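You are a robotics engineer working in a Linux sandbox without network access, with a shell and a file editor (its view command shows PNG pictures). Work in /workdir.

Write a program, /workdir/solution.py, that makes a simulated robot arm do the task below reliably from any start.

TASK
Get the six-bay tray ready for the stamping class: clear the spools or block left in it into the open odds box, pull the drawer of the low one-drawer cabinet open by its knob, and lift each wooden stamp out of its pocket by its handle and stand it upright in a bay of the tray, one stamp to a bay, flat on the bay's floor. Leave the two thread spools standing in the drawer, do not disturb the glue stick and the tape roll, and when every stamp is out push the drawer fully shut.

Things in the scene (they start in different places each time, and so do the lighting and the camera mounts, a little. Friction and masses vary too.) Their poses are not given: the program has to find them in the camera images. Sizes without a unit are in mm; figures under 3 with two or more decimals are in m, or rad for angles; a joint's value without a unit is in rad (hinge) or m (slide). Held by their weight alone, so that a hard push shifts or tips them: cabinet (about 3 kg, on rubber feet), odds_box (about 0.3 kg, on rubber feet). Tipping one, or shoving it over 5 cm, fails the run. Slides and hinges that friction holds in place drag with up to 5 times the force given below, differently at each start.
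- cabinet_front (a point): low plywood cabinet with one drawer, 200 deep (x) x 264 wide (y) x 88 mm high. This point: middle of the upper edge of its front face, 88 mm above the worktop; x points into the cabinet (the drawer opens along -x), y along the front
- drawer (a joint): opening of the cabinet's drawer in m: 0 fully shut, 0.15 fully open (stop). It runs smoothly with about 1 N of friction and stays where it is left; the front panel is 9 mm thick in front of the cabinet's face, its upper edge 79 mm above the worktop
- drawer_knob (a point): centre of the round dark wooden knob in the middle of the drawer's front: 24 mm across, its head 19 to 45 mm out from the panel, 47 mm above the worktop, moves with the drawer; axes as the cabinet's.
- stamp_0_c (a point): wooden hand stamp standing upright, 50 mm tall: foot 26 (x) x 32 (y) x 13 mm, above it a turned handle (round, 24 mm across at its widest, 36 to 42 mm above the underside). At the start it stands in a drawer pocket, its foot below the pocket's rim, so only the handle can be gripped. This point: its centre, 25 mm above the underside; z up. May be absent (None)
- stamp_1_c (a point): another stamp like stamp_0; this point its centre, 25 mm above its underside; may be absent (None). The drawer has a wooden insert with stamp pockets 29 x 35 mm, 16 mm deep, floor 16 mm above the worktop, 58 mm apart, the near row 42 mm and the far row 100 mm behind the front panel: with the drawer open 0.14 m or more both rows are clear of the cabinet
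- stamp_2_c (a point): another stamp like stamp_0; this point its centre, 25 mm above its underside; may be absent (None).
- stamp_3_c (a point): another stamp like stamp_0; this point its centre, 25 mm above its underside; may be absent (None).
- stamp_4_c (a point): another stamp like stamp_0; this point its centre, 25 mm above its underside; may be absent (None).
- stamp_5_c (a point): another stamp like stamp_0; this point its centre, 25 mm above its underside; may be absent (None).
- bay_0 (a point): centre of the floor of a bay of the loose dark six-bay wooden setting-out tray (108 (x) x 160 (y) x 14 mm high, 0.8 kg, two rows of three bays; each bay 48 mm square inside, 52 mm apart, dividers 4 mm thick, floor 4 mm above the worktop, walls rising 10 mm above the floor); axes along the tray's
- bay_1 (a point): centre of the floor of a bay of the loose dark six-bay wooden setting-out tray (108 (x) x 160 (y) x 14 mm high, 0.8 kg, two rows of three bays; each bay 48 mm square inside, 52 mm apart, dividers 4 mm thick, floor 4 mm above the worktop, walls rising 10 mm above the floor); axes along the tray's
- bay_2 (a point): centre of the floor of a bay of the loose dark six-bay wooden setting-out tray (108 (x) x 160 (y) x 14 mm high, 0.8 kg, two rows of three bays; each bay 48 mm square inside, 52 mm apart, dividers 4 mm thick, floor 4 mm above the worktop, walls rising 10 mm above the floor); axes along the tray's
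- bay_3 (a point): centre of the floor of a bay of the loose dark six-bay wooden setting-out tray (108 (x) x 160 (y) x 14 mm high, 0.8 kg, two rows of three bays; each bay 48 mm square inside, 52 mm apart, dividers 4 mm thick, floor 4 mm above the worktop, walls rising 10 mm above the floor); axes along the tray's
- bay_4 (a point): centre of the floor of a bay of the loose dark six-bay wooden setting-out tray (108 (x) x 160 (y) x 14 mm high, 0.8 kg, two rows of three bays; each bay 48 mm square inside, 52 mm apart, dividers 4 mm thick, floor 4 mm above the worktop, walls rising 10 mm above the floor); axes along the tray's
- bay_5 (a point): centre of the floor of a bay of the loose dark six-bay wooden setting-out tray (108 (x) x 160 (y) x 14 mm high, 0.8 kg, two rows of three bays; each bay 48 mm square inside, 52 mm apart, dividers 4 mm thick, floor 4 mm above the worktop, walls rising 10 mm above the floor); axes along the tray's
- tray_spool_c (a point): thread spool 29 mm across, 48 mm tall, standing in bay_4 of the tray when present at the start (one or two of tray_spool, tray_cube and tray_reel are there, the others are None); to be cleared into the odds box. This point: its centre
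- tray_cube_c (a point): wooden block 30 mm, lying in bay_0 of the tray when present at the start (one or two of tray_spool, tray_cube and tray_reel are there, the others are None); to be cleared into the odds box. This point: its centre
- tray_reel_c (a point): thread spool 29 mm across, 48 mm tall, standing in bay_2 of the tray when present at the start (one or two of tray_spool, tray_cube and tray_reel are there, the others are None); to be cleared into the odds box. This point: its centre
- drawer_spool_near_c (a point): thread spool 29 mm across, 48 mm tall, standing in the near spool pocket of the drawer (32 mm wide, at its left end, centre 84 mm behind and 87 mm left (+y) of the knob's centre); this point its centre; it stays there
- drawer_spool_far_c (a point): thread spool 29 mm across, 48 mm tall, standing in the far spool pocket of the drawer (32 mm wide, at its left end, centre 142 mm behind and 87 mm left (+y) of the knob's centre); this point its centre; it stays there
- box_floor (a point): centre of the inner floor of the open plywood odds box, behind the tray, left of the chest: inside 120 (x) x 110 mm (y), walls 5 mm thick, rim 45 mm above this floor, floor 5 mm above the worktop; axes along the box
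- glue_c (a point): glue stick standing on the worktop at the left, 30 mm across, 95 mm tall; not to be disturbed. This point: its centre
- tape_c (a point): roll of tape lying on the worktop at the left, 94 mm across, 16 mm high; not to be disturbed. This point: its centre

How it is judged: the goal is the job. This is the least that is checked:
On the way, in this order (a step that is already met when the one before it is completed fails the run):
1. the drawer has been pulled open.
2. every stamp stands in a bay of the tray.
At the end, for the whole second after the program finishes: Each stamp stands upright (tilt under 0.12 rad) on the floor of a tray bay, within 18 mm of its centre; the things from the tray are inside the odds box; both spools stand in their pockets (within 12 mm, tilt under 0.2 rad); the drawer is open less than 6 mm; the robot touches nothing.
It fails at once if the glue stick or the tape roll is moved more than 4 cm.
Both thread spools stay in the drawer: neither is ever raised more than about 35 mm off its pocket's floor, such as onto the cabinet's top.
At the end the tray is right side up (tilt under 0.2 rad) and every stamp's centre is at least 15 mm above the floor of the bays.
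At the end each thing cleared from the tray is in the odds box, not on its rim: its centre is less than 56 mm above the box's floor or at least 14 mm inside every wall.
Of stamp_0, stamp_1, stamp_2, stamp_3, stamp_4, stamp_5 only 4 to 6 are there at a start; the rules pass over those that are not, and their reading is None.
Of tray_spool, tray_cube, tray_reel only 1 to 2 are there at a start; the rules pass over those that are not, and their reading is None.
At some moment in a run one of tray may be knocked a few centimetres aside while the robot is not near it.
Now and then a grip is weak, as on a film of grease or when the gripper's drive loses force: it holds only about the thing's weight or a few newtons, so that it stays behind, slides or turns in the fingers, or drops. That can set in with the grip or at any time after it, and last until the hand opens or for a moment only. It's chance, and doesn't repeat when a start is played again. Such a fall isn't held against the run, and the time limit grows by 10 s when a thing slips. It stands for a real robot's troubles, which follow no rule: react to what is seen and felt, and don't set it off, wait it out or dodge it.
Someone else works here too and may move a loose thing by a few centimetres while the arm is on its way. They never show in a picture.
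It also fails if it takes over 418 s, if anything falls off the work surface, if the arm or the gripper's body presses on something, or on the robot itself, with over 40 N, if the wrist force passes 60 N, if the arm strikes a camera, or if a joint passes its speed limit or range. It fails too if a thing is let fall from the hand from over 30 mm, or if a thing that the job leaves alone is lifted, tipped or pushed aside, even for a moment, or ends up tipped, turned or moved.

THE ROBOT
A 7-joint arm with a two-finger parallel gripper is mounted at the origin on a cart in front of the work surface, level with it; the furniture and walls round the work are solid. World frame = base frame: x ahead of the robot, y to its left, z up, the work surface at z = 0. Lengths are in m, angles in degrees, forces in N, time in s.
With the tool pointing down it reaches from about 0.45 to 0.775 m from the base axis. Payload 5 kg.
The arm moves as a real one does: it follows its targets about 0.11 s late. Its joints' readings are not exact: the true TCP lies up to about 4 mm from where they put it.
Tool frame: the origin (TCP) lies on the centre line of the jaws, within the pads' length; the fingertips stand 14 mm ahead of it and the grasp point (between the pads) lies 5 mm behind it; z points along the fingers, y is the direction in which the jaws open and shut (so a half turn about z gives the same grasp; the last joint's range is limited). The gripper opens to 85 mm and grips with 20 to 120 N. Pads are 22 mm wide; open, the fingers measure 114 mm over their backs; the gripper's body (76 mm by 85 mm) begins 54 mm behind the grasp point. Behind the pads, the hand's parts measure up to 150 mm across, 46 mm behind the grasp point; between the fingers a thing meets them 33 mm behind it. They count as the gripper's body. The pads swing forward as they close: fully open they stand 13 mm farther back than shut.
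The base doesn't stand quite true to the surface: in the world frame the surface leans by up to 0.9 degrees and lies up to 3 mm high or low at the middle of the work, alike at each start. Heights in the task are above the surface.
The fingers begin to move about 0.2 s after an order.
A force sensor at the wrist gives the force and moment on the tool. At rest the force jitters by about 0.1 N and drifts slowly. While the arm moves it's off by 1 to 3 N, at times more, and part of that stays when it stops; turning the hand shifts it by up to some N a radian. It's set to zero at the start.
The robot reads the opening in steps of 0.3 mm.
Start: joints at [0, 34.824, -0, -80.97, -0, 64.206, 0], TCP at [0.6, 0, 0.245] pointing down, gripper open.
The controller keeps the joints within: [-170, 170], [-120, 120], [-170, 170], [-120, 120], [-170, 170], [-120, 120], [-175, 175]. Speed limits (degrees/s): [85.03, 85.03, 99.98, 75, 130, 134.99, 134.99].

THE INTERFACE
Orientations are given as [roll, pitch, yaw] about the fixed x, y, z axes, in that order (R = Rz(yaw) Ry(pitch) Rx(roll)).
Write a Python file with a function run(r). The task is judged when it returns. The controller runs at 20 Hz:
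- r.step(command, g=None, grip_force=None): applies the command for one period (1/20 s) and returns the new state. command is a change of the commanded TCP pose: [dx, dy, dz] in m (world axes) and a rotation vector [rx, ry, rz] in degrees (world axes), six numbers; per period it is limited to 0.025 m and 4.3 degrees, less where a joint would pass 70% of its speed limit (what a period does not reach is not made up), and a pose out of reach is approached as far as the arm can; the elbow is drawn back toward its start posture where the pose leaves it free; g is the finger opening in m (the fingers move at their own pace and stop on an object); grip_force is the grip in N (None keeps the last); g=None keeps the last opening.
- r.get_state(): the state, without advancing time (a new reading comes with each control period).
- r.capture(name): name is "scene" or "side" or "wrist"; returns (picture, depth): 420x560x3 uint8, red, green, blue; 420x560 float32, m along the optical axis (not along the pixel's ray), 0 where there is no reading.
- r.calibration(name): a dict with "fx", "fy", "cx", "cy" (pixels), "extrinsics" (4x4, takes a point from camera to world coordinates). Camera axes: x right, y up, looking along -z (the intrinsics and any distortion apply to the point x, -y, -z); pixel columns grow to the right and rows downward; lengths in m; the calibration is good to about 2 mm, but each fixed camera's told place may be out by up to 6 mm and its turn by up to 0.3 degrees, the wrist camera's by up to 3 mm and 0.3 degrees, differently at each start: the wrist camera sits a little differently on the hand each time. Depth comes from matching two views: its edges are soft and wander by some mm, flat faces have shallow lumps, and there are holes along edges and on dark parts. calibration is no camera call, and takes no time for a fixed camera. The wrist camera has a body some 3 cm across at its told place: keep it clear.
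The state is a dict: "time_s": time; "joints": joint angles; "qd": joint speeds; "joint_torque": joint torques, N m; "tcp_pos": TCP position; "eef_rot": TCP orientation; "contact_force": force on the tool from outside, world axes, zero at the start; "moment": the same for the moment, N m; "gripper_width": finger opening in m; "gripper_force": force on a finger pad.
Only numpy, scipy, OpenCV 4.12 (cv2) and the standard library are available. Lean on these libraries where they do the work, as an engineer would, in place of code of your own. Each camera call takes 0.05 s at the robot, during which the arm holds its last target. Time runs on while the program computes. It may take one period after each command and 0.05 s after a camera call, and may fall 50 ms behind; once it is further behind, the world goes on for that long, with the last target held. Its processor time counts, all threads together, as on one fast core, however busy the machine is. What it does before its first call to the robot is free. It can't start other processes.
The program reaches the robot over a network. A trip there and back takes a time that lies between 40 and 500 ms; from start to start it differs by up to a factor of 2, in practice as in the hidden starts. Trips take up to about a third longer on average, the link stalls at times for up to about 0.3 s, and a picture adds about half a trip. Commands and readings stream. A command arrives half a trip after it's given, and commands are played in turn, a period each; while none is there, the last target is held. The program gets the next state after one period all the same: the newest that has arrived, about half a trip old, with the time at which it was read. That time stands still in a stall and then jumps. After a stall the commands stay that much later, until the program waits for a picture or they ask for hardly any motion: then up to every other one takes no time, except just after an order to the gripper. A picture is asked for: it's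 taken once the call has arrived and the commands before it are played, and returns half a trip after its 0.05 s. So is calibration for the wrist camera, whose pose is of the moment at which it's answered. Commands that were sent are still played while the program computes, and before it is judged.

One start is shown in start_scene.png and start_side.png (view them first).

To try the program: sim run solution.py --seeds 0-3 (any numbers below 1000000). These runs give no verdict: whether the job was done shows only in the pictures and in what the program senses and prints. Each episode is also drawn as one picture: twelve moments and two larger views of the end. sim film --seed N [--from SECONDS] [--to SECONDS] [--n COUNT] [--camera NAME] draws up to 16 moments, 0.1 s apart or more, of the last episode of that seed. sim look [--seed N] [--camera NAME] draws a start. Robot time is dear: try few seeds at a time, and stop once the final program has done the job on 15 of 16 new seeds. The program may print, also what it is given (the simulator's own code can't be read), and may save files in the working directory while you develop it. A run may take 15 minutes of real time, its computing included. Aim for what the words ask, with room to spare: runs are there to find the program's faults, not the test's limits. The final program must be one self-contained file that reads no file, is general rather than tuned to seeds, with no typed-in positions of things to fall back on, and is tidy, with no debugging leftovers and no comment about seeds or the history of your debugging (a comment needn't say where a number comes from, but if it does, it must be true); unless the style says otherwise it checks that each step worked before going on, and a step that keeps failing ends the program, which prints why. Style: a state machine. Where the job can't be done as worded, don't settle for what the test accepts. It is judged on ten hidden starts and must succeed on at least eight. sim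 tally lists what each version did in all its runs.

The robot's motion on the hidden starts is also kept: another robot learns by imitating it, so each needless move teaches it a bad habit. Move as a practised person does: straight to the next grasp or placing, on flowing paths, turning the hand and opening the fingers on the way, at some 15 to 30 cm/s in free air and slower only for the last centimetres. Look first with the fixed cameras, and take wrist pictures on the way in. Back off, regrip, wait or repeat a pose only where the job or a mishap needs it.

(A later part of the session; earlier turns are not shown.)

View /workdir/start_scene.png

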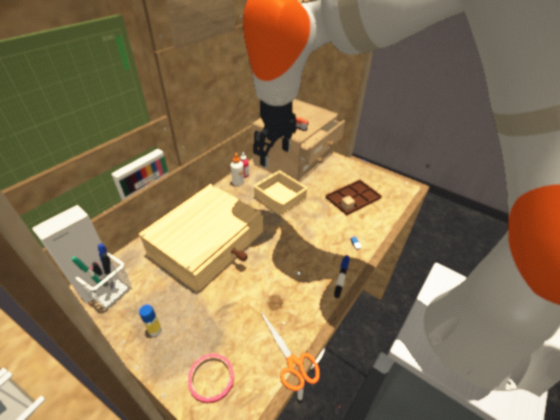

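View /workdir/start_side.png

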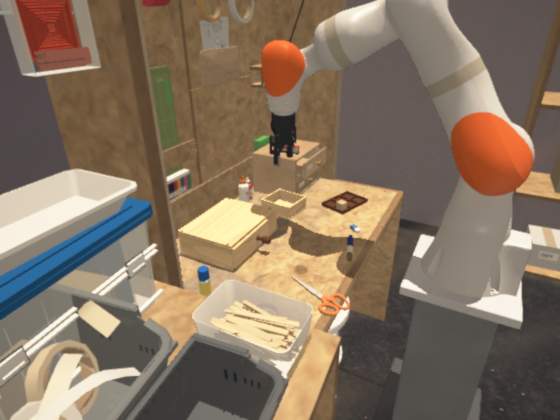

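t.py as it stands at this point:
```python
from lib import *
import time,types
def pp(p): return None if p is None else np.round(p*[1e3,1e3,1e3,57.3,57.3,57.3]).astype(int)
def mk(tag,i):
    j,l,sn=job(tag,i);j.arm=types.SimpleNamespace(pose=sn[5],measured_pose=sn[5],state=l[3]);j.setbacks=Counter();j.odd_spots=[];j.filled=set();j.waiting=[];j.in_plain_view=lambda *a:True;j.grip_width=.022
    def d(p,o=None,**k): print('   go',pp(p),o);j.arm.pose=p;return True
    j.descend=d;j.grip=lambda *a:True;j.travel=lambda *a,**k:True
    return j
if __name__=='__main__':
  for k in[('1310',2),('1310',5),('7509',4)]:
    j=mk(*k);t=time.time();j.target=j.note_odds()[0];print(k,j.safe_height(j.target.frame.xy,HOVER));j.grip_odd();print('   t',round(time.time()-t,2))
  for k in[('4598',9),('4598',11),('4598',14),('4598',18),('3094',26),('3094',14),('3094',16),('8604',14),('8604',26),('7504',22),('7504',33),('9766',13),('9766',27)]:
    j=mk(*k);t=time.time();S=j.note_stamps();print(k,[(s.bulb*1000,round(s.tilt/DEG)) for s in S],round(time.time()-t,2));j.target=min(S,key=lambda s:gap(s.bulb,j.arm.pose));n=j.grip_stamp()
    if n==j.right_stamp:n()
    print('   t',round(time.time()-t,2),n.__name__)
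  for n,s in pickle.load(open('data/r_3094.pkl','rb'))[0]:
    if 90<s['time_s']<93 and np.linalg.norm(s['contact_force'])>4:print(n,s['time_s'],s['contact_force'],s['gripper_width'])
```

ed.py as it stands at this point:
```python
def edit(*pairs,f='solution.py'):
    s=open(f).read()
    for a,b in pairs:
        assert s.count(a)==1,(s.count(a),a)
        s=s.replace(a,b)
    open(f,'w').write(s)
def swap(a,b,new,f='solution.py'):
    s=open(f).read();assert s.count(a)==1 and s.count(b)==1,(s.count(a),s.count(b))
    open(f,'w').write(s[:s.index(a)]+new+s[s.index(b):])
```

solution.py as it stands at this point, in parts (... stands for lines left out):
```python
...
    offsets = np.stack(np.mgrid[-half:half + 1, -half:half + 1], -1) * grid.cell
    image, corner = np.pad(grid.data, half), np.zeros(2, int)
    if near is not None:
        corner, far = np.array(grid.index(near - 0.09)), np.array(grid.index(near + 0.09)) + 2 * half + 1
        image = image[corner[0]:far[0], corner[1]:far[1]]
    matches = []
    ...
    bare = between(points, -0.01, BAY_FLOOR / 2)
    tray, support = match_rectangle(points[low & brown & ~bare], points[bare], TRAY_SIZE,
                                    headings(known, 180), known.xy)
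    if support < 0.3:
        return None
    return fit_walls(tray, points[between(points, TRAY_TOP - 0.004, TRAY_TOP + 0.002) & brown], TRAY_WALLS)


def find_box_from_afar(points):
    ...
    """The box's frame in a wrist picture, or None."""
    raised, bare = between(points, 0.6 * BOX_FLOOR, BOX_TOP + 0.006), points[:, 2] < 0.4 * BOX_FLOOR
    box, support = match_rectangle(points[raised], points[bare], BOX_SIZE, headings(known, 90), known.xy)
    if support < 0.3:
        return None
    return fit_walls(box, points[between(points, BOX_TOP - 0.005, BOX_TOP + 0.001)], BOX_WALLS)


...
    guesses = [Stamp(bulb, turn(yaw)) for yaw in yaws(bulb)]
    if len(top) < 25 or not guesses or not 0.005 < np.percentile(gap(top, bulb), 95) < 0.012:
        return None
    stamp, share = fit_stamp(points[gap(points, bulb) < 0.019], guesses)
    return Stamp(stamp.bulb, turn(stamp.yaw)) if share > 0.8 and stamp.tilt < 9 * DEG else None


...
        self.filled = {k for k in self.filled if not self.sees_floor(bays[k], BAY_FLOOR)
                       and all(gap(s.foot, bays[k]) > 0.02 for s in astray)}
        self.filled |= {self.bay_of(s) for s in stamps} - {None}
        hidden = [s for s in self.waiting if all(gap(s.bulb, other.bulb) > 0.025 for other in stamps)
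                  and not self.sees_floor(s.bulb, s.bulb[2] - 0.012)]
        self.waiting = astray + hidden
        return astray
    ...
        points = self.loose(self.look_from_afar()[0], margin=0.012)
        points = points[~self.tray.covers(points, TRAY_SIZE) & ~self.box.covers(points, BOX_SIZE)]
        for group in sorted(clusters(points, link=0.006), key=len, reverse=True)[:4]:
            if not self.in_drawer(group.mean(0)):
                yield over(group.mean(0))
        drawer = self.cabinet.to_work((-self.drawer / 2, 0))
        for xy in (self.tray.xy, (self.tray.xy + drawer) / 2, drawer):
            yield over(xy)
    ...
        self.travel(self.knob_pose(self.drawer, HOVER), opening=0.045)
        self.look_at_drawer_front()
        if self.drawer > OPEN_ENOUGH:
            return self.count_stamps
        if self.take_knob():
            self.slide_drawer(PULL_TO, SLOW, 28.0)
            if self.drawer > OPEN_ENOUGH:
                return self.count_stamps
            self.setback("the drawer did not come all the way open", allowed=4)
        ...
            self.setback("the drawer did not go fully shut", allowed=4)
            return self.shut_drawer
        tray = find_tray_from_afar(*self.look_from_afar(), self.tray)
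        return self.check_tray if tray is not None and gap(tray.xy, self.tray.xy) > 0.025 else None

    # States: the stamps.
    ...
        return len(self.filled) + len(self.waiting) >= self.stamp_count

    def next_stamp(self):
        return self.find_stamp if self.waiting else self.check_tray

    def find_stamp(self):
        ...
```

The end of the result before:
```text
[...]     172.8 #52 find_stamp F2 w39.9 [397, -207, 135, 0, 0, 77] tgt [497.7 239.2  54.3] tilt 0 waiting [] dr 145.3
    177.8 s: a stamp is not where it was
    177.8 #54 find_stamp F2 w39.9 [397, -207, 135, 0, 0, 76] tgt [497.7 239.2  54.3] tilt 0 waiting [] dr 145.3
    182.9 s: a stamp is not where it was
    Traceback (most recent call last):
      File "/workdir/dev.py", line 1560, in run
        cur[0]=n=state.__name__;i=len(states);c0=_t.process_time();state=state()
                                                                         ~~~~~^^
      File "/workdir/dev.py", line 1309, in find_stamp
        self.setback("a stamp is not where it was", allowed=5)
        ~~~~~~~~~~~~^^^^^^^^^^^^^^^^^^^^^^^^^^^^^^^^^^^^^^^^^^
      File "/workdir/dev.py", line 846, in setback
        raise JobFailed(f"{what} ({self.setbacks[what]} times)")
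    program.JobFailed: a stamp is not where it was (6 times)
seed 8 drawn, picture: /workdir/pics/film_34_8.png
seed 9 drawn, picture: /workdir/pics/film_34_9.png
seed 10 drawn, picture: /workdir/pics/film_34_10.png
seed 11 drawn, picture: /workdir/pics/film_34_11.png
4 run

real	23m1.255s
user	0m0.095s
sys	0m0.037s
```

```bash
cd /workdir; export OPENBLAS_NUM_THREADS=1; python3 -c "
from t import *
I=[('3094',42),('3094',13),('7509',21),('7509',42)];sheet(I)
for k in I+[('7509',40),('7509',41)]:
    j=mk(*k);print(k,[(s.bulb*1000,round(s.tilt/DEG)) for s in j.note_stamps()])
"
```

View /workdir/a.png

```text
('3094', 42) []
('3094', 13) [(array([491.8, 123.2,  54.5]), 0), (array([550.2, 120.3,  54.6]), 0), (array([441.2,  -5.7,  12.5]), 98)]
('7509', 21) [(array([609.4, 148.7,  54.3]), 0), (array([609.1,  90.2,  54.2]), 0), (array([584.7, 102.6,  44. ]), 78)]
('7509', 42) []
('7509', 40) []
Traceback (most recent call last):
  File "<string>", line 5, in <module>
    j=mk(*k);print(k,[(s.bulb*1000,round(s.tilt/DEG)) for s in j.note_stamps()])
  File "/workdir/t.py", line 5, in mk
    j,l,sn=job(tag,i);j.arm=types.SimpleNamespace(pose=sn[5],measured_pose=sn[5],state=l[3]);j.setbacks=Counter();j.odd_spots=[];j.filled=set();j.waiting=[];j.in_plain_view=lambda *a:True;j.grip_width=.022
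           ~~~^^^^^^^
  File "/workdir/lib.py", line 18, in job
    for k,v in sn[2].items(): setattr(j,k,Frame(**v) if isinstance(v,dict) else v)
               ~~^^^
TypeError: 'NoneType' object is not subscriptable
```

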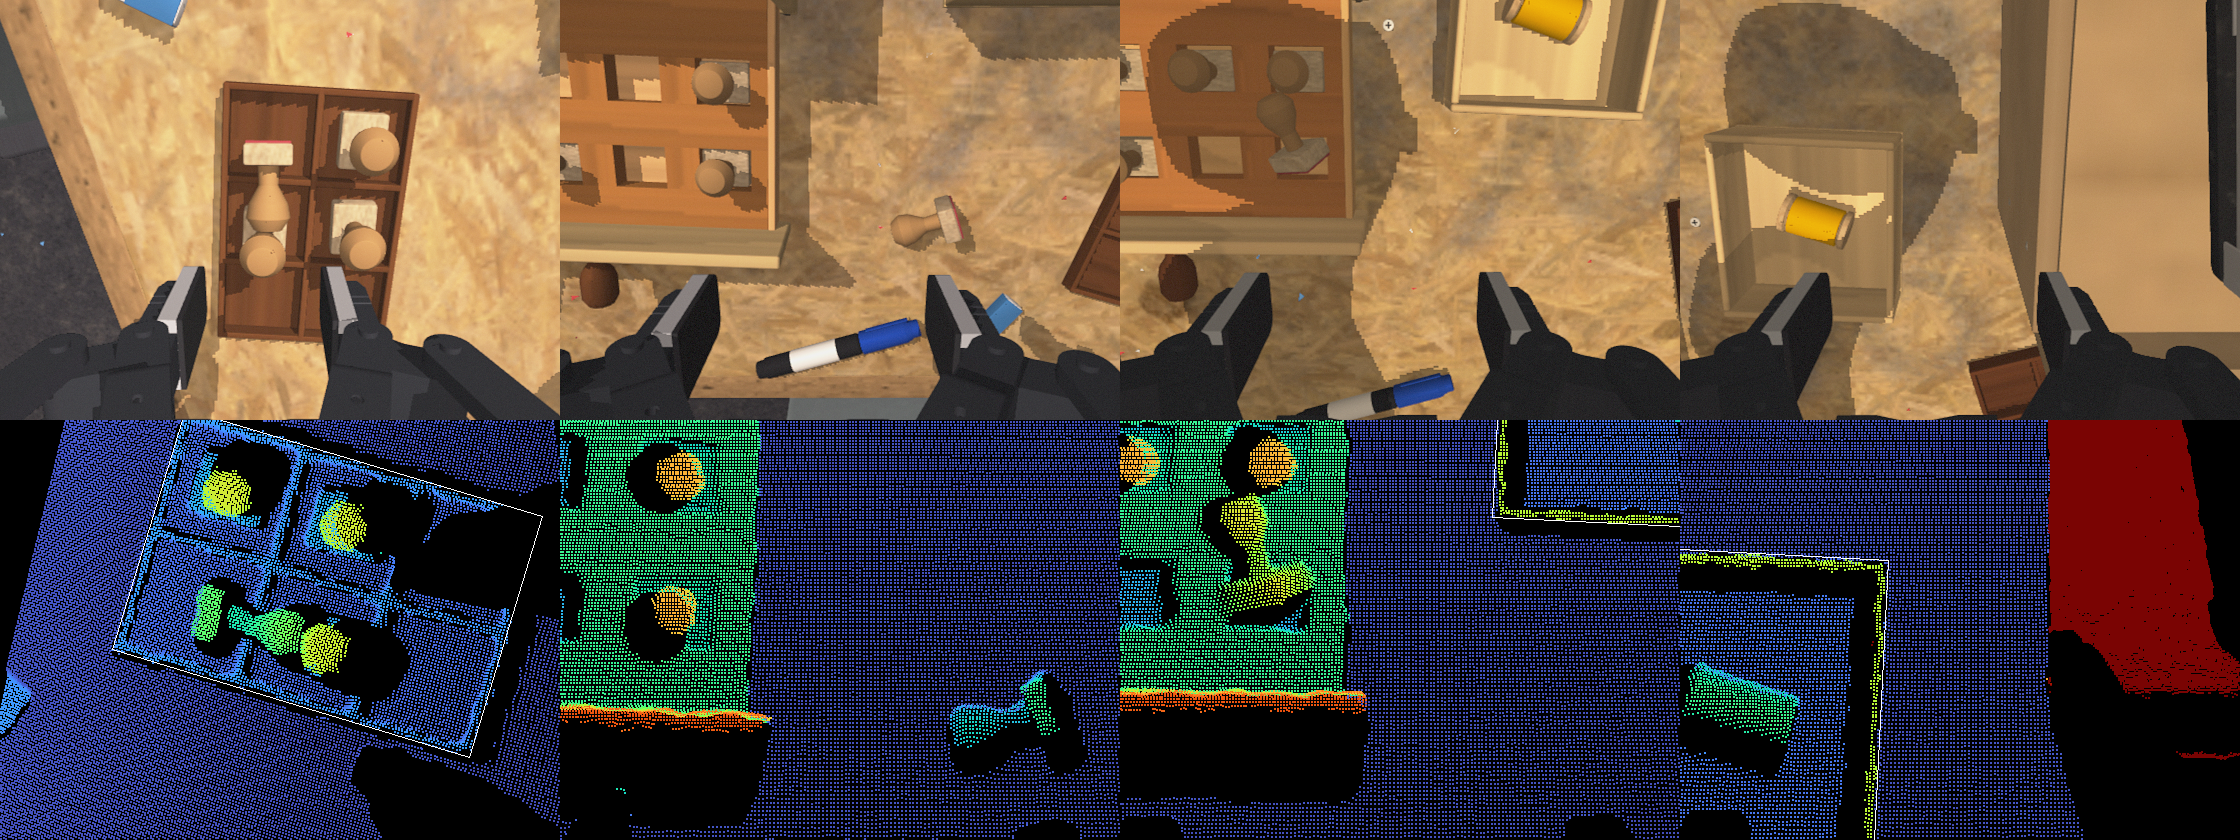

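```bash
cd /workdir; export OPENBLAS_NUM_THREADS=1; python3 - <<'E'
from ed import *
edit(("""    stamp, share = fit_stamp(points[gap(points, bulb) < 0.019], guesses)
""","""    off = gap(points, bulb)
    head = (off < 0.014) & (points[:, 2] > bulb[2] - 0.002)
    foot = (off < 0.019) & (points[:, 2] < bulb[2] - 0.023)
    stamp, share = fit_stamp(points[head | foot], guesses)
"""),
("""                  and not self.sees_floor(s.bulb, s.bulb[2] - 0.012)]""","""                  and not (self.in_plain_view(s.bulb, 0.016) and self.sees_floor(s.bulb, s.bulb[2] - 0.008))]"""),
("""        hidden = [s for s in self.waiting if all(gap(s.bulb, other.bulb) > 0.025""","""        hidden = [s for s in self.waiting if all(gap(s.bulb, other.bulb) > 0.018"""),
("""            if not self.in_drawer(group.mean(0)):
                yield over(group.mean(0))
""","""            middle = group.mean(0)
            if group[:, 2].max() < 0.06 and not self.in_drawer(middle) and gap(middle, self.gripped_at) < 0.7:
                yield over(middle)
""".replace(" and gap(middle, self.gripped_at) < 0.7","")),
("near - 0.09)), np.array(grid.index(near + 0.09))","near - 0.1)), np.array(grid.index(near + 0.1))"),
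("""    if support < 0.3:
        return None
    return fit_walls(tray, points[between(points, TRAY_TOP - 0.004, TRAY_TOP + 0.002) & brown], TRAY_WALLS)
""","""    tray = fit_walls(tray, points[between(points, TRAY_TOP - 0.004, TRAY_TOP + 0.002) & brown], TRAY_WALLS)
    return tray if support > 0.3 and np.mean(bare[tray.covers(points, TRAY_SIZE)]) < 0.04 else None
"""),
("""    if support < 0.3:
        return None
    return fit_walls(box, points[between(points, BOX_TOP - 0.005, BOX_TOP + 0.001)], BOX_WALLS)
""","""    box = fit_walls(box, points[between(points, BOX_TOP - 0.005, BOX_TOP + 0.001)], BOX_WALLS)
    return box if support > 0.3 and np.mean(bare[box.covers(points, BOX_SIZE)]) < 0.04 else None
"""),
("""        return self.find_stamp if self.waiting else self.check_tray""","""        return self.find_stamp if self.waiting and len(self.filled) < self.stamp_count else self.check_tray"""),
)
E
python3 -c "
from t import *
for k in [('3094',42),('7509',40),('7509',58),('1310',33),('1310',29)]:
    j=mk(*k);print(k,[(s.bulb*1000,round(s.tilt/DEG)) for s in j.note_stamps()],j.filled)
B=[];N=[]
for tag in('3094','7509','1310','4598','8604','9766','7504','8279'):
  for i,(l,sn) in enumerate(load(tag)):
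    if not sn: continue
    P=sn[3]
    for n,S in(('tray',TRAY_SIZE),('box',BOX_SIZE)):
        f=Frame(**sn[2][n])
        if gap(f.xy,sn[5])<.08:B.append((round(float(np.mean(P[f.covers(P,S),2]<.002)),3),n,tag,i))
    if sn[0] in('check_tray','count_stamps'):
        j=mk(tag,i);j.note_stamps();N.append((len(j.filled),len(j.waiting)))
print(len(B),sorted(B)[-6:],N)
sheet([('7509',40),('1310',33),('1310',37),('7509',65)])
"; sed -n '/^class Job/,$p' solution.py
```

View /workdir/a.png

```text
('3094', 42) [(array([ 396.1, -210.1,   28.2]), 78)] {2, 3, 5}
('7509', 40) [(array([ 454.9, -266.5,   24.1]), 85)] {0, 2, 3}
('7509', 58) [(array([ 455. , -266.8,   24.4]), 84)] {0, 1, 2, 3, 5}
('1310', 33) [(array([517.1, -66.3,  38.3]), 0), (array([ 518.8, -214. ,  -11.4]), 172)] set()
('1310', 29) [(array([ 464.2, -256.4,   25.3]), 83)] {2, 3, 5}
106 [(0.006, 'tray', '8604', 7), (0.007, 'tray', '7504', 41), (0.007, 'tray', '8279', 28), (0.007, 'tray', '9766', 32), (0.007, 'tray', '9766', 35), (0.008, 'tray', '8604', 22)] [(0, 4), (0, 8), (0, 6), (5, 1), (6, 0), (0, 4), (4, 0), (0, 4), (4, 0), (0, 6), (6, 0), (0, 5), (5, 0), (0, 5), (5, 0), (0, 5), (5, 0)]
class JobFailed(Exception):
    """A step keeps failing or cannot be done."""


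# ------------------------------------------------------------------------------------ geometry

def wrap(angle, period=2 * np.pi):
    return (angle + period / 2) % period - period / 2


def gap(a, b):
    """Horizontal distance."""
    return np.linalg.norm(np.asarray(a)[..., :2] - np.asarray(b)[..., :2], axis=-1)


def turn(yaw):
    return Rotation.from_rotvec(yaw * UP)


def lean_of(axis):
    """The horizontal rotation vector that takes the vertical to axis."""
    side = np.cross(UP, axis)
    size = np.linalg.norm(side)
    return side / max(size, 1e-9) * np.arctan2(size, axis[2])


def upright(xy, z, yaw):
    return np.array([xy[0], xy[1], z, 0.0, 0.0, yaw])


def at_height(pose, z):
    return np.r_[pose[:2], z, pose[3:]]


POINTING_DOWN = Rotation.from_rotvec([np.pi, 0.0, 0.0])


def rotation_of(pose):
    return Rotation.from_rotvec([pose[3], pose[4], 0.0]) * turn(pose[5]) * POINTING_DOWN


def pose_of(position, rotation):
    lean = lean_of(-rotation.apply(UP))
    yaw = (Rotation.from_rotvec(-lean) * rotation * POINTING_DOWN.inv()).as_rotvec()[2]
    return np.r_[position, lean[:2], yaw]


@dataclass
class Frame:
    """Position and heading of something that stands on the worktop."""
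    xy: np.ndarray
    yaw: float

    @property
    def axes(self):
        c, s = np.cos(self.yaw), np.sin(self.yaw)
        return np.array([[c, s], [-s, c]])

    def to_work(self, local):
        return self.xy + np.asarray(local) @ self.axes

    def to_local(self, points):
        return (np.asarray(points)[..., :2] - self.xy) @ self.axes.T

    def covers(self, points, size, margin=0.0):
        return np.all(np.abs(self.to_local(points)) < np.array(size) / 2 + margin, axis=-1)


@dataclass
class Stamp:
    """Pose of a stamp: centre of its bulb and orientation."""
    bulb: np.ndarray
    rotation: Rotation

    @property
    def axis(self):
        return self.rotation.apply(UP)

    @property
    def foot(self):
        return self.bulb + self.rotation.apply(FOOT_CENTRE)

    @property
    def to_foot(self):
        """Heading from the bulb to the foot."""
        return np.arctan2(-self.axis[1], -self.axis[0])

    @property
    def tilt(self):
        return np.linalg.norm(lean_of(self.axis))

    @property
    def yaw(self):
        return (Rotation.from_rotvec(-lean_of(self.axis)) * self.rotation).as_rotvec()[2]

    def stands_on(self, floor):
        return self.tilt < 7 * DEG and abs(self.bulb[2] - BULB_HEIGHT - floor) < 0.0035

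    def seen_from(self, pose):
        back = rotation_of(pose).inv()
        return Stamp(back.apply(self.bulb - pose[:3]), back * self.rotation)

    def distance(self, points):
        """Signed distance of points from the stamp's surface."""
        p = (points - self.bulb) @ self.rotation.as_matrix()
        foot = np.abs(p - FOOT_CENTRE) - FOOT_HALF
        handle = np.c_[np.hypot(p[:, 0], p[:, 1]) - np.interp(p[:, 2], *HANDLE_PROFILE),
                       np.maximum(p[:, 2] - BULB_TO_TOP, FOOT_CENTRE[2] - p[:, 2])]
        return np.minimum(*(np.linalg.norm(np.maximum(q, 0), axis=1) + np.minimum(q.max(1), 0)
                            for q in (foot, handle)))


def hand_pose_for(held, wanted):
    """The hand pose that brings a stamp, held as given in the tool frame, to the wanted pose."""
    rotation = wanted.rotation * held.rotation.inv()
    return pose_of(wanted.bulb - rotation.apply(held.bulb), rotation)


# ------------------------------------------------------------------------- reach and clearance

def reachable(pose):
    """Whether the arm, elbow up, takes this pose with some room left in every joint."""
    shoulder_height, upper_arm, forearm, wrist_to_tcp = 0.36, 0.42, 0.40, 0.2854
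    rotation = rotation_of(pose)
    wrist = pose[:3] - wrist_to_tcp * rotation.apply(UP) - shoulder_height * UP
    cos_elbow = (wrist @ wrist - upper_arm ** 2 - forearm ** 2) / (2 * upper_arm * forearm)
    if not np.cos(119 * DEG) < cos_elbow < np.cos(35 * DEG):
        return False
    elbow = np.arccos(cos_elbow)
    pitch = (np.arctan2(np.hypot(*wrist[:2]), wrist[2])
             + np.arctan2(upper_arm * np.sin(elbow), forearm + upper_arm * cos_elbow))
    heading = np.arctan2(wrist[1], wrist[0])
    hand = (Rotation.from_euler("ZY", [heading, pitch]).inv() * rotation).as_euler("ZYZ")
    return (abs(hand[0]) < 120 * DEG and 20 * DEG < hand[1] < 114 * DEG and abs(wrap(hand[2] - np.pi)) < 155 * DEG
            and abs(pose[5] - heading) < 135 * DEG)


def within_reach(pose, load=0.0):
    """Too near the base the hand cannot point straight down: lean it outward as little as will do.

    A load that hangs the given length below the TCP keeps its place and stays clear of the ground.
    """
    outward = np.r_[pose[:2], 0.0] / np.linalg.norm(pose[:2])
    for lean in np.arange(0, 13, 1.5) * DEG:
        leant = pose + lean * np.r_[load * (outward + 0.45 * UP), np.cross(UP, outward)]
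        if reachable(leant):
            return leant
    return pose


def leans():
    """Ways to lean the hand past an obstacle, least first: about the jaws' axis, and a little across it."""
    choices = [(across * DEG, about * DEG) for across in (0, 12, -12, 22, -22)
               for about in (0, 15, -15, 30, -30, 42, -42)]
    return sorted(choices, key=lambda lean: 2 * abs(lean[0]) + abs(lean[1]))


def pinch(point, yaw, lean=(0.0, 0.0), depth=0.0):
    """The hand pose that has the point between the pads, depth ahead of the TCP; lean turns with the yaw."""
    pose = np.r_[point, turn(yaw).apply([*lean, 0.0])[:2], wrap(yaw)]
    if not np.any(lean):
        pose = within_reach(pose)
    rotation = rotation_of(pose)
    # A leaning pad grips with its lower corner, which keeps it off the ground.
    pose[:3] -= rotation.apply([-0.007 * rotation.as_matrix()[2, 0], 0.0, depth])
    return pose


def fingertip_reach(opening):
    """How far the fingertips stand ahead of the TCP."""
    return 0.014 - 0.013 * (opening / 0.085) ** 2.6


def block(low, high, step):
    """Points that fill a box."""
    axes = [np.linspace(a, b, int(np.ceil(abs(b - a) / step)) + 1) for a, b in zip(low, high)]
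    return np.stack(np.meshgrid(*axes), -1).reshape(-1, 3)


HAND_BODY = np.vstack([block((-0.043, -0.048, -0.054), (0.043, 0.048, -0.140), 0.010),   # gripper
                       block((0.048, -0.020, -0.104), (0.098, 0.032, -0.154), 0.010),    # camera
                       block((-0.055, -0.055, -0.140), (0.055, 0.055, -0.210), 0.020),   # flange
                       block((-0.085, -0.085, -0.210), (0.085, 0.085, -0.340), 0.030)])  # wrist


def hand_points(opening):
    """Points of the hand in the tool frame."""
    inner, tip = opening / 2, fingertip_reach(opening)
    finger = np.vstack([block((-0.011, inner, tip), (0.011, inner + 0.008, tip - 0.008), 0.004),
                        block((-0.011, inner, tip - 0.008), (0.011, inner + 0.014, tip - 0.038), 0.005),
                        block((-0.014, inner, tip - 0.036), (0.014, inner + 0.022, tip - 0.042), 0.007),
                        block((-0.014, inner, tip - 0.042), (0.014, inner + 0.034, tip - 0.048), 0.007),
                        block((-0.020, 0.0, tip - 0.048), (0.020, min(inner + 0.046, 0.077), -0.090), 0.008)])
    return np.vstack([finger, finger * [1, -1, 1], HAND_BODY])


class Grid:
    """A raster over the arm's workspace."""
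    LOW, HIGH = np.array([0.26, -0.56]), np.array([0.90, 0.56])

    def __init__(self, cell):
        self.cell = cell
        self.data = np.zeros(np.round((self.HIGH - self.LOW) / cell).astype(int) + 1, np.float32)

    def index(self, points):
        ij = np.rint((np.asarray(points)[..., :2] - self.LOW) / self.cell).astype(int)
        return tuple(np.clip(ij[..., k], 0, self.data.shape[k] - 1) for k in (0, 1))

    def at(self, points):
        return self.data[self.index(points)]


class HeightMap(Grid):
    def __init__(self):
        super().__init__(0.002)

    def add_points(self, points):
        np.maximum.at(self.data, self.index(points), points[:, 2].astype(np.float32))
        return self

    def draw(self, frame, centre, size, height):
        corners = np.array([(1, 1), (1, -1), (-1, -1), (-1, 1)]) * (np.array(size) - self.cell) / 2
        cells = (frame.to_work(centre + corners) - self.LOW) / self.cell
        cv2.fillConvexPoly(self.data, np.rint(cells[:, ::-1] * 16).astype(np.int32), float(height), shift=4)

    def widened(self, margin):
        size = 2 * round(margin / self.cell) + 1
        wide = HeightMap()
        wide.data = cv2.dilate(self.data, cv2.getStructuringElement(cv2.MORPH_ELLIPSE, (size, size)))
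        return wide

    def headroom(self, pose, tool_points):
        """Height of the hand's tightest point over whatever is below it."""
        points = pose[:3] + rotation_of(pose).apply(tool_points)
        return np.min(points[:, 2] - self.at(points))

    def first_free(self, poses, opening):
        """The first of the poses that the hand can come down to, or None."""
        hand, wide = hand_points(opening), self.widened(0.002)
        return next((p for p in poses if reachable(p) and wide.headroom(p, hand) > 0.002), None)

    def first_grasp(self, grasps, rooms):
        """Of (pose, width) pairs, the first with room for the open fingers: its pose and opening."""
        choices = ((pose, width + room) for pose, width in grasps for room in rooms)
        return next((c for c in choices if self.first_free([c[0]], c[1]) is not None), (None, None))


# -------------------------------------------------------------------------------------- motion

POSE_SCALE = np.array([1.0, 1.0, 1.0, 0.55, 0.55, 0.25])


def trajectory(corners, speed, start_speed, end_speed):
    """Poses a period apart along the corners, rounded off, with the given speeds near the ends."""
    kept = [corners[0] * POSE_SCALE]
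    for corner in corners[1:]:
        if np.linalg.norm(corner * POSE_SCALE - kept[-1]) > 2e-4:
            kept.append(corner * POSE_SCALE)
    if len(kept) == 1:
        return np.array([corners[-1]])
    path = [kept[0]]
    t = np.linspace(0, 1, 60)[:, None]
    for before, corner, after in zip(kept, kept[1:], kept[2:]):
        a, b = (leg * min(0.49, 0.04 / np.linalg.norm(leg)) for leg in (before - corner, after - corner))
        path.extend(corner + (1 - t) ** 2 * a + t ** 2 * b)
    path = np.array(path + [kept[-1]])
    arc = np.r_[0, np.cumsum(np.linalg.norm(np.diff(path, axis=0), axis=1))]

    def along(s):
        return np.column_stack([np.interp(s, arc, column) for column in path.T])

    s = np.linspace(0, arc[-1], int(arc[-1] / 0.001) + 5)
    bend = np.linalg.norm(np.gradient(np.gradient(along(s), s, axis=0), s, axis=0), axis=1)
    limit = np.minimum.reduce([np.full_like(s, speed), np.sqrt(1.3 * ACCELERATION / (bend + 1e-6)),
                               start_speed + 5 * np.maximum(s - 0.004, 0),
                               end_speed + 4 * np.maximum(s[-1] - s - 0.003, 0)]) ** 2
    limit[[0, -1]] = 0
    gain = 2 * ACCELERATION * s
    v = np.sqrt(np.maximum(np.minimum(np.minimum.accumulate(limit - gain) + gain,
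                                      np.minimum.accumulate((limit + gain)[::-1])[::-1] - gain), 0))
    times = np.r_[0, np.cumsum(2 * np.diff(s) / (v[1:] + v[:-1]))]
    ticks = np.interp(np.arange(0, times[-1] + 2 * PERIOD, PERIOD), times, s)
    return along(ndimage.uniform_filter1d(ticks, 3, mode="nearest")) / POSE_SCALE


class Arm:
    """Streams poses of the work frame to the robot."""

    def __init__(self, robot):
        self.robot = robot
        self.state = robot.get_state()
        self.origin, self.level = np.zeros(3), Rotation.identity()
        self.target = self.measured()

    def measured(self):
        return np.array(self.state["tcp_pos"]), Rotation.from_euler("xyz", self.state["eef_rot"], degrees=True)

    def to_work(self, position, rotation):
        return self.level.inv().apply(position - self.origin), self.level.inv() * rotation

    @property
    def pose(self):
        return pose_of(*self.to_work(*self.target))

    @property
    def measured_pose(self):
        return pose_of(*self.to_work(*self.measured()))

    @property
    def width(self):
        return self.state["gripper_width"]

    @property
    def force(self):
        return np.array(self.state["contact_force"])

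    def hold(self, periods=1, opening=None, force=None):
        for _ in range(periods):
            self.state = self.robot.step(np.zeros(6), opening, force)
            opening = force = None

    def send(self, pose, opening=None):
        position, rotation = self.origin + self.level.apply(pose[:3]), self.level * rotation_of(pose)
        change = np.r_[position - self.target[0], (rotation * self.target[1].inv()).as_rotvec(degrees=True)]
        self.target = position, rotation
        self.state = self.robot.step(change, opening)

    def move(self, *corners, speed=FAST, start=FAST, end=FAST, opening=None, opening_above=0.0, stop_if=None):
        """Follow the corners without a halt; returns False if stop_if cut the move short."""
        last = self.pose
        poses = trajectory([last, *corners], speed, start, end)
        for i, pose in enumerate(poses):
            if opening is not None and pose[2] >= min(opening_above, poses[-1][2]):
                self.send(pose, opening)
                opening = None
            else:
                self.send(pose)
            if stop_if is not None and stop_if():
                if np.linalg.norm((pose - last)[:3]) > 0.15 * PERIOD:
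                    for ahead in (0.75, 1.25, 1.5):
                        self.send(np.array([np.interp(i + ahead, range(len(poses)), c) for c in poses.T]))
                return False
            last = pose
        return True

    def bump_guard(self, limit=BUMP_FORCE):
        before = self.force
        return lambda: np.linalg.norm(self.force - before) > limit

    def refresh(self):
        """After a picture: take the newest state, and adopt its pose if the arm fell short of the target."""
        self.state = self.robot.get_state()
        position, rotation = self.measured()
        short = (np.linalg.norm(position - self.target[0]) > 0.0015
                 or (rotation * self.target[1].inv()).magnitude() > 0.7 * DEG)
< truncated lines 362-1168 >
...drawer, HOVER), opening=0.045)
        points, colours = self.look_from_afar()
        self.odd_spots = occupied_bays(find_tray_from_afar(points, colours, self.tray) or self.tray, points)
        if self.odd_spots:
            self.setback("the tray is not empty")
            return self.find_odd
        return self.open_drawer

    # States: the drawer.

    def take_knob(self):
        """From over the knob, grip it; returns whether that worked."""
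        if self.descend(self.knob_pose(self.drawer)) and self.grip(KNOB_FORCE, 0.018):
            return True
        self.setback("the knob was not gripped")
        self.arm.open(0.045)
        return False

    def slide_drawer(self, opening, end, force_limit):
        """Move the gripped knob towards the given opening, and let go of it."""
        arm, blocked = self.arm, self.arm.bump_guard(force_limit)

        def slipped():
            if arm.width > self.grip_width - 0.004:
                self.drawer = KNOB_X - self.cabinet.to_local(arm.measured_pose)[0]
                return False
            return True

        if arm.move(self.knob_pose(opening), speed=DRAWER_SPEED, start=SLOW, end=end,
                    stop_if=lambda: slipped() or blocked()):
            self.drawer = opening
        elif not slipped():
            arm.move(self.knob_pose(self.drawer))
        arm.open(0.045)

    def open_drawer(self):
        self.travel(self.knob_pose(self.drawer, HOVER), opening=0.045)
        self.look_at_drawer_front()
        if self.drawer > OPEN_ENOUGH:
            return self.count_stamps
        if self.take_knob():
            self.slide_drawer(PULL_TO, SLOW, 28.0)
            if self.drawer > OPEN_ENOUGH:
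                return self.count_stamps
            self.setback("the drawer did not come all the way open", allowed=4)
        return self.open_drawer

    def count_stamps(self):
        self.travel(upright(self.cabinet.to_work((0.042 - self.drawer, -0.029)), HOVER, self.cabinet.yaw),
                    opening=0.04)
        self.look()
        panel = self.cabinet.to_local(self.points[between(self.points, PANEL_TOP - 0.002, PANEL_TOP + 0.003)])
        panel = panel[(panel[:, 0] < -0.005) & (np.abs(panel[:, 1]) < DRAWER_WIDTH / 2)]
        if len(panel) > 100:
            self.drawer = -np.median(panel[:, 0]) - PANEL_THICKNESS / 2
        if self.drawer < OPEN_ENOUGH - 0.002:
            self.setback("the drawer did not come all the way open", allowed=4)
            return self.open_drawer
        seen = self.note_stamps()
        self.stamp_count = len(seen)
        if not 4 <= self.stamp_count <= len(BAYS):
            self.setback("the stamps in the drawer are not all to be seen")
            return self.count_stamps
        self.target = min(seen, key=lambda s: gap(s.bulb, self.arm.pose))
        return self.grip_stamp

    def shut_drawer(self):
        self.travel(self.knob_pose(self.drawer, HOVER), opening=0.045)
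        self.look_at_drawer_front()
        if self.take_knob():
            self.slide_drawer(0.0003, CREEP, 22.0)
        return self.check_shut

    def check_shut(self):
        self.travel(self.knob_pose(self.drawer, HOVER))
        self.look_at_drawer_front()
        if self.drawer > SHUT_ENOUGH:
            self.setback("the drawer did not go fully shut", allowed=4)
            return self.shut_drawer
        tray = find_tray_from_afar(*self.look_from_afar(), self.tray)
        return self.check_tray if tray is not None and gap(tray.xy, self.tray.xy) > 0.025 else None

    # States: the stamps.

    def all_accounted_for(self):
        return len(self.filled) + len(self.waiting) >= self.stamp_count

    def next_stamp(self):
        return self.find_stamp if self.waiting and len(self.filled) < self.stamp_count else self.check_tray

    def find_stamp(self):
        stamp = min(self.waiting, key=lambda s: (s is not self.target, s.stands_on(POCKET_FLOOR),
                                                 gap(s.bulb, self.tray.xy)))
        now = self.arm.pose[5] / 4
        yaw = wrap(stamp.yaw, np.pi / 2) if stamp.tilt < 40 * DEG else now + wrap(stamp.to_foot - now, np.pi)
        height = self.safe_height(stamp.bulb, max(HOVER, stamp.bulb[2] + 0.075))
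        middle = (stamp.bulb + stamp.foot) / 2 - turn(yaw).apply([0.012 * np.sin(stamp.tilt), 0, 0])
        self.travel(upright(middle, height, yaw), opening=0.04)
        self.look()
        self.waiting = [s for s in self.waiting if s is not stamp]
        seen = [s for s in self.note_stamps() if gap(s.bulb, stamp.bulb) < 0.05]
        if not seen:
            self.setback("a stamp is not where it was", allowed=5)
            return self.next_stamp() if self.all_accounted_for() else self.search_stamp
        self.target = min(seen, key=lambda s: gap(s.bulb, stamp.bulb))
        return self.grip_stamp

    def grip_stamp(self):
        stamp = self.target
        others = self.loose(self.points)
        heights = self.furniture().add_points(solid(others[stamp.distance(others) > 0.005]))
        pose, opening = heights.first_grasp(stamp_grasps(stamp, self.arm.pose[5]), (0.016, 0.008))
        if pose is None:
            return self.make_room
        if not (self.descend(pose, opening) and self.grip(GRIP_FORCE, 0.015)):
            self.setback("a stamp was not gripped", allowed=4)
            self.arm.open(opening)
            return self.find_stamp
        self.waiting = [s for s in self.waiting if s is not stamp]
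        self.held = stamp.seen_from(pose)
        return self.carry_stamp() if self.bay_of(stamp) is None else self.right_stamp

    def make_room(self):
        """A fallen stamp is hemmed in: take its nearest neighbour away first."""
        self.setback("no room for the fingers round a stamp", allowed=5)
        stamp = self.target
        neighbours = [s for s in self.stamps_in_view if s is not stamp and gap(s.bulb, stamp.bulb) < 0.09]
        if not neighbours:
            return self.find_stamp
        self.target = min(neighbours, key=lambda s: gap(s.bulb, stamp.bulb))
        if self.bay_of(self.target) is not None:
            self.filled.discard(self.bay_of(self.target))
            self.waiting.append(self.target)
        return self.grip_stamp

    def carry_stamp(self):
        """The state that suits the way the stamp sits in the hand."""
        askew = np.linalg.norm(lean_of(-self.held.axis))
        return self.set_stamp if askew < 25 * DEG else self.right_stamp

    def measure_held(self):
        """Fit the stamp between the fingers in the last picture; returns it in the work frame, or None."""
        hand = self.arm.measured_pose
        rotation = rotation_of(hand)
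        points = self.in_hand[self.in_hand[:, 2] > self.furniture().widened(0.004).at(self.in_hand) + 0.004]
        if len(points) < 80:
            return None
        for swings in ([0], [-60, -30, 30, 60]):
            stamp, share = fit_stamp(points, [
                Stamp(hand[:3] + rotation.apply(self.held.bulb),
                      rotation * Rotation.from_rotvec([0, swing * DEG, 0]) * self.held.rotation) for swing in swings])
            if share > 0.85:
                break
        return stamp if share > 0.6 else None

    def bay_pose(self, obstacles):
        """The hand pose that stands the held stamp in the next bay, square to it if there is room, or None."""
        heights = self.furniture().add_points(obstacles)
        for k in self.filled:
            heights.draw(self.tray, BAYS[k], (BULB_WIDTH, BULB_WIDTH), BAY_FLOOR + BULB_HEIGHT + BULB_TO_TOP)
        bays = self.tray.to_work(BAYS)
        empty = ((heights.widened(0.020).at(bays) < TRAY_TOP + 0.004)
                 & (heights.widened(0.014).at(bays) < BAY_FLOOR + 0.002))
        free = sorted(np.flatnonzero(empty), key=lambda k: gap(bays[k], self.knob_pose(self.drawer)))
        # Use the bays nearest the drawer, and of those the farthest first, so no stamp passes over another.
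        needed = max(self.stamp_count - len(self.filled), 1)
        height, yaw = BAY_FLOOR + BULB_HEIGHT + 0.0008, self.arm.pose[5]

        def poses():
            for step in (90, 15):
                choices = [hand_pose_for(self.held, Stamp(np.r_[bays[k], height], turn(self.tray.yaw + angle * DEG)))
                           for k in free[:needed][::-1] + free[needed:] for angle in range(0, 360, step)]
                for pose in sorted(choices, key=lambda p: abs(p[5] - yaw) // (50 * DEG)):
                    yield within_reach(pose, BULB_HEIGHT)

        return heights.first_free(poses(), BULB_WIDTH + 0.012)

    def set_stamp(self):
        pose = self.bay_pose(np.empty((0, 3)))
        if pose is None:
            raise JobFailed("no bay can be reached")
        if not self.travel(at_height(pose, TRAY_HOVER), carrying=True,
                           clear=HOVER if self.in_drawer(self.arm.pose) else 0.0):
            return self.stamp_lost
        self.look()
        stamp = self.measure_held()
        if stamp is None:
            if self.load_lost():
                return self.stamp_lost
            self.setback("the stamp in the hand is not to be made out")
            return self.set_stamp
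        held = stamp.seen_from(self.arm.measured_pose)
        turned = np.linalg.norm(held.axis - self.held.axis) > 2 * DEG or (
            held.rotation * self.held.rotation.inv()).magnitude() > 6 * DEG
        self.held = held if turned else Stamp(held.bulb, self.held.rotation)
        pose = self.bay_pose(solid(self.points[between(self.points, TRAY_TOP - 0.004, 0.1)]))
        if pose is None or self.carry_stamp() == self.right_stamp:
            return self.right_stamp
        if not self.descend(pose, carrying=True):
            return self.stamp_lost if self.load_lost() else self.set_stamp
        return self.release_stamp

    def release_stamp(self):
        self.arm.open(self.grip_width + 0.014)
        self.in_hand = self.snapshot()[2]
        stamp = self.measure_held()
        if stamp is None:
            self.lost_at = self.arm.pose
            return self.stamp_lost
        if self.bay_of(stamp) is None:
            self.setback("a stamp has to be gripped again", allowed=10)
            self.waiting.append(stamp)
        else:
            self.filled.add(self.bay_of(stamp))
        return self.next_stamp()

    def worktop_poses(self, heights):
        """Hand poses that put the held stamp on free worktop: on its foot if the hand can lean that far,
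        or else on its side, pointing so that a leaning hand can take it up again."""
        middle = (self.tray.xy + self.cabinet.to_work((-self.drawer / 2, -0.06))) / 2
        spots = middle + block((-0.12, -0.12, 0), (0.12, 0.12, 0), 0.02)[:, :2]
        spots = sorted(spots[heights.widened(0.036).at(spots) < 0.002], key=lambda xy: gap(xy, middle))
        askew = np.linalg.norm(lean_of(-self.held.axis))
        foot = self.held.foot + self.held.rotation.apply(FOOT_HALF * block((-1, -1, -1), (1, 1, 1), 2))
        yaws = nearest(np.arange(-135, 121, 15) * DEG, self.arm.pose[5])

        def lowered(pose, xy):
            rotation = rotation_of(pose)
            centre = rotation.apply(self.held.bulb + self.held.foot) / 2
            lowest = min(rotation.apply(foot)[:, 2].min(), rotation.apply(self.held.bulb)[2] - BULB_WIDTH / 2)
            return np.r_[xy - centre[:2], 0.004 - lowest, pose[3:]]

        for stand in (True, False) if askew < MOST_ASKEW else (False,):
            for some_spots, yaw in product((spots[:6], spots[6:40]), yaws):
                pose = upright((0, 0), 0, yaw)
                axis = rotation_of(pose).apply(self.held.axis)
                if stand:
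                    # The stamp rocks upright by itself from a small tilt, which spares the hand some lean.
                    short = np.clip(askew - 42 * DEG, 0, 14 * DEG)
                    pose[3:5] = -lean_of(axis)[:2] * (1 - short / max(askew, 1e-6))
                lying = Rotation.from_euler("ZY", [np.arctan2(axis[1], axis[0]), 97 * DEG])
                for xy in some_spots:
                    left = Stamp(np.r_[xy + 0.016 * lying.apply(UP)[:2], BULB_WIDTH / 2], lying)
                    if stand or heights.first_grasp(righting_grasps(left, yaw), (0.016,))[0] is not None:
                        yield lowered(pose, xy)

    def right_stamp(self):
        heights = self.furniture()
        for k in self.filled:
            heights.draw(self.tray, BAYS[k], (BAY_SIZE, BAY_SIZE), BAY_FLOOR + BULB_HEIGHT + BULB_TO_TOP)
        for stamp in self.waiting:
            for part in (stamp.foot, stamp.bulb):
                heights.add_points(part + block((-0.018, -0.018, 0.018), (0.018, 0.018, 0.018), heights.cell))
        heights = heights.widened(0.008)
        pose = heights.first_free(self.worktop_poses(heights), self.grip_width + 0.014)
        if pose is None:
            raise JobFailed("no room on the worktop to stand a stamp up")
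        if not self.travel(at_height(pose, TRAY_HOVER), carrying=True, clear=self.safe_height(self.arm.pose, HOVER)):
            return self.stamp_lost
        if not self.descend(pose, carrying=True):
            return self.stamp_lost if self.load_lost() else self.right_stamp
        return self.release_stamp

    def stamp_lost(self):
        self.setback("a stamp slipped out of the fingers", allowed=8)
        if self.stayed_behind():
            self.waiting.append(self.target)
            return self.find_stamp
        return self.search_stamp

    def search_stamp(self):
        for pose in self.search_poses():
            self.travel(pose, opening=0.07)
            self.look()
            self.note_stamps()
            if self.all_accounted_for():
                return self.next_stamp()
        self.setback("a stamp is nowhere to be seen", allowed=1)
        return self.next_stamp()

    def check_tray(self):
        """On the way to the knob, see that every stamp stands in a bay."""
        yaw = np.clip(self.arm.pose[5], -30 * DEG, 30 * DEG)
        view = Frame(self.tray.xy, yaw)
        xy = view.to_work(np.clip(view.to_local(self.arm.pose), (-0.03, -0.053), (-0.015, 0.053)))
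        self.travel(upright(xy, HOVER + 0.025, yaw), opening=0.045)
        self.look()
        self.filled.clear()
        self.note_stamps()
        if self.waiting:
            self.setback("a stamp does not stand in a bay", allowed=4)
            return self.find_stamp
        if len(self.filled) < self.stamp_count:
            self.setback("a stamp is missing from the tray")
            self.lost_at = None
            return self.search_stamp
        return self.shut_drawer if self.drawer > SHUT_ENOUGH else None


def run(r):
    cv2.setNumThreads(1)
    job = Job(r)
    try:
        job.run()
    except JobFailed as reason:
        print(f"Stopped: {reason}.")
    else:
        print(f"Done: {len(job.boxed)} in the odds box, {len(job.filled)} of {job.stamp_count} stamps in bays, "
              f"drawer open {1000 * job.drawer:.1f} mm.")
```

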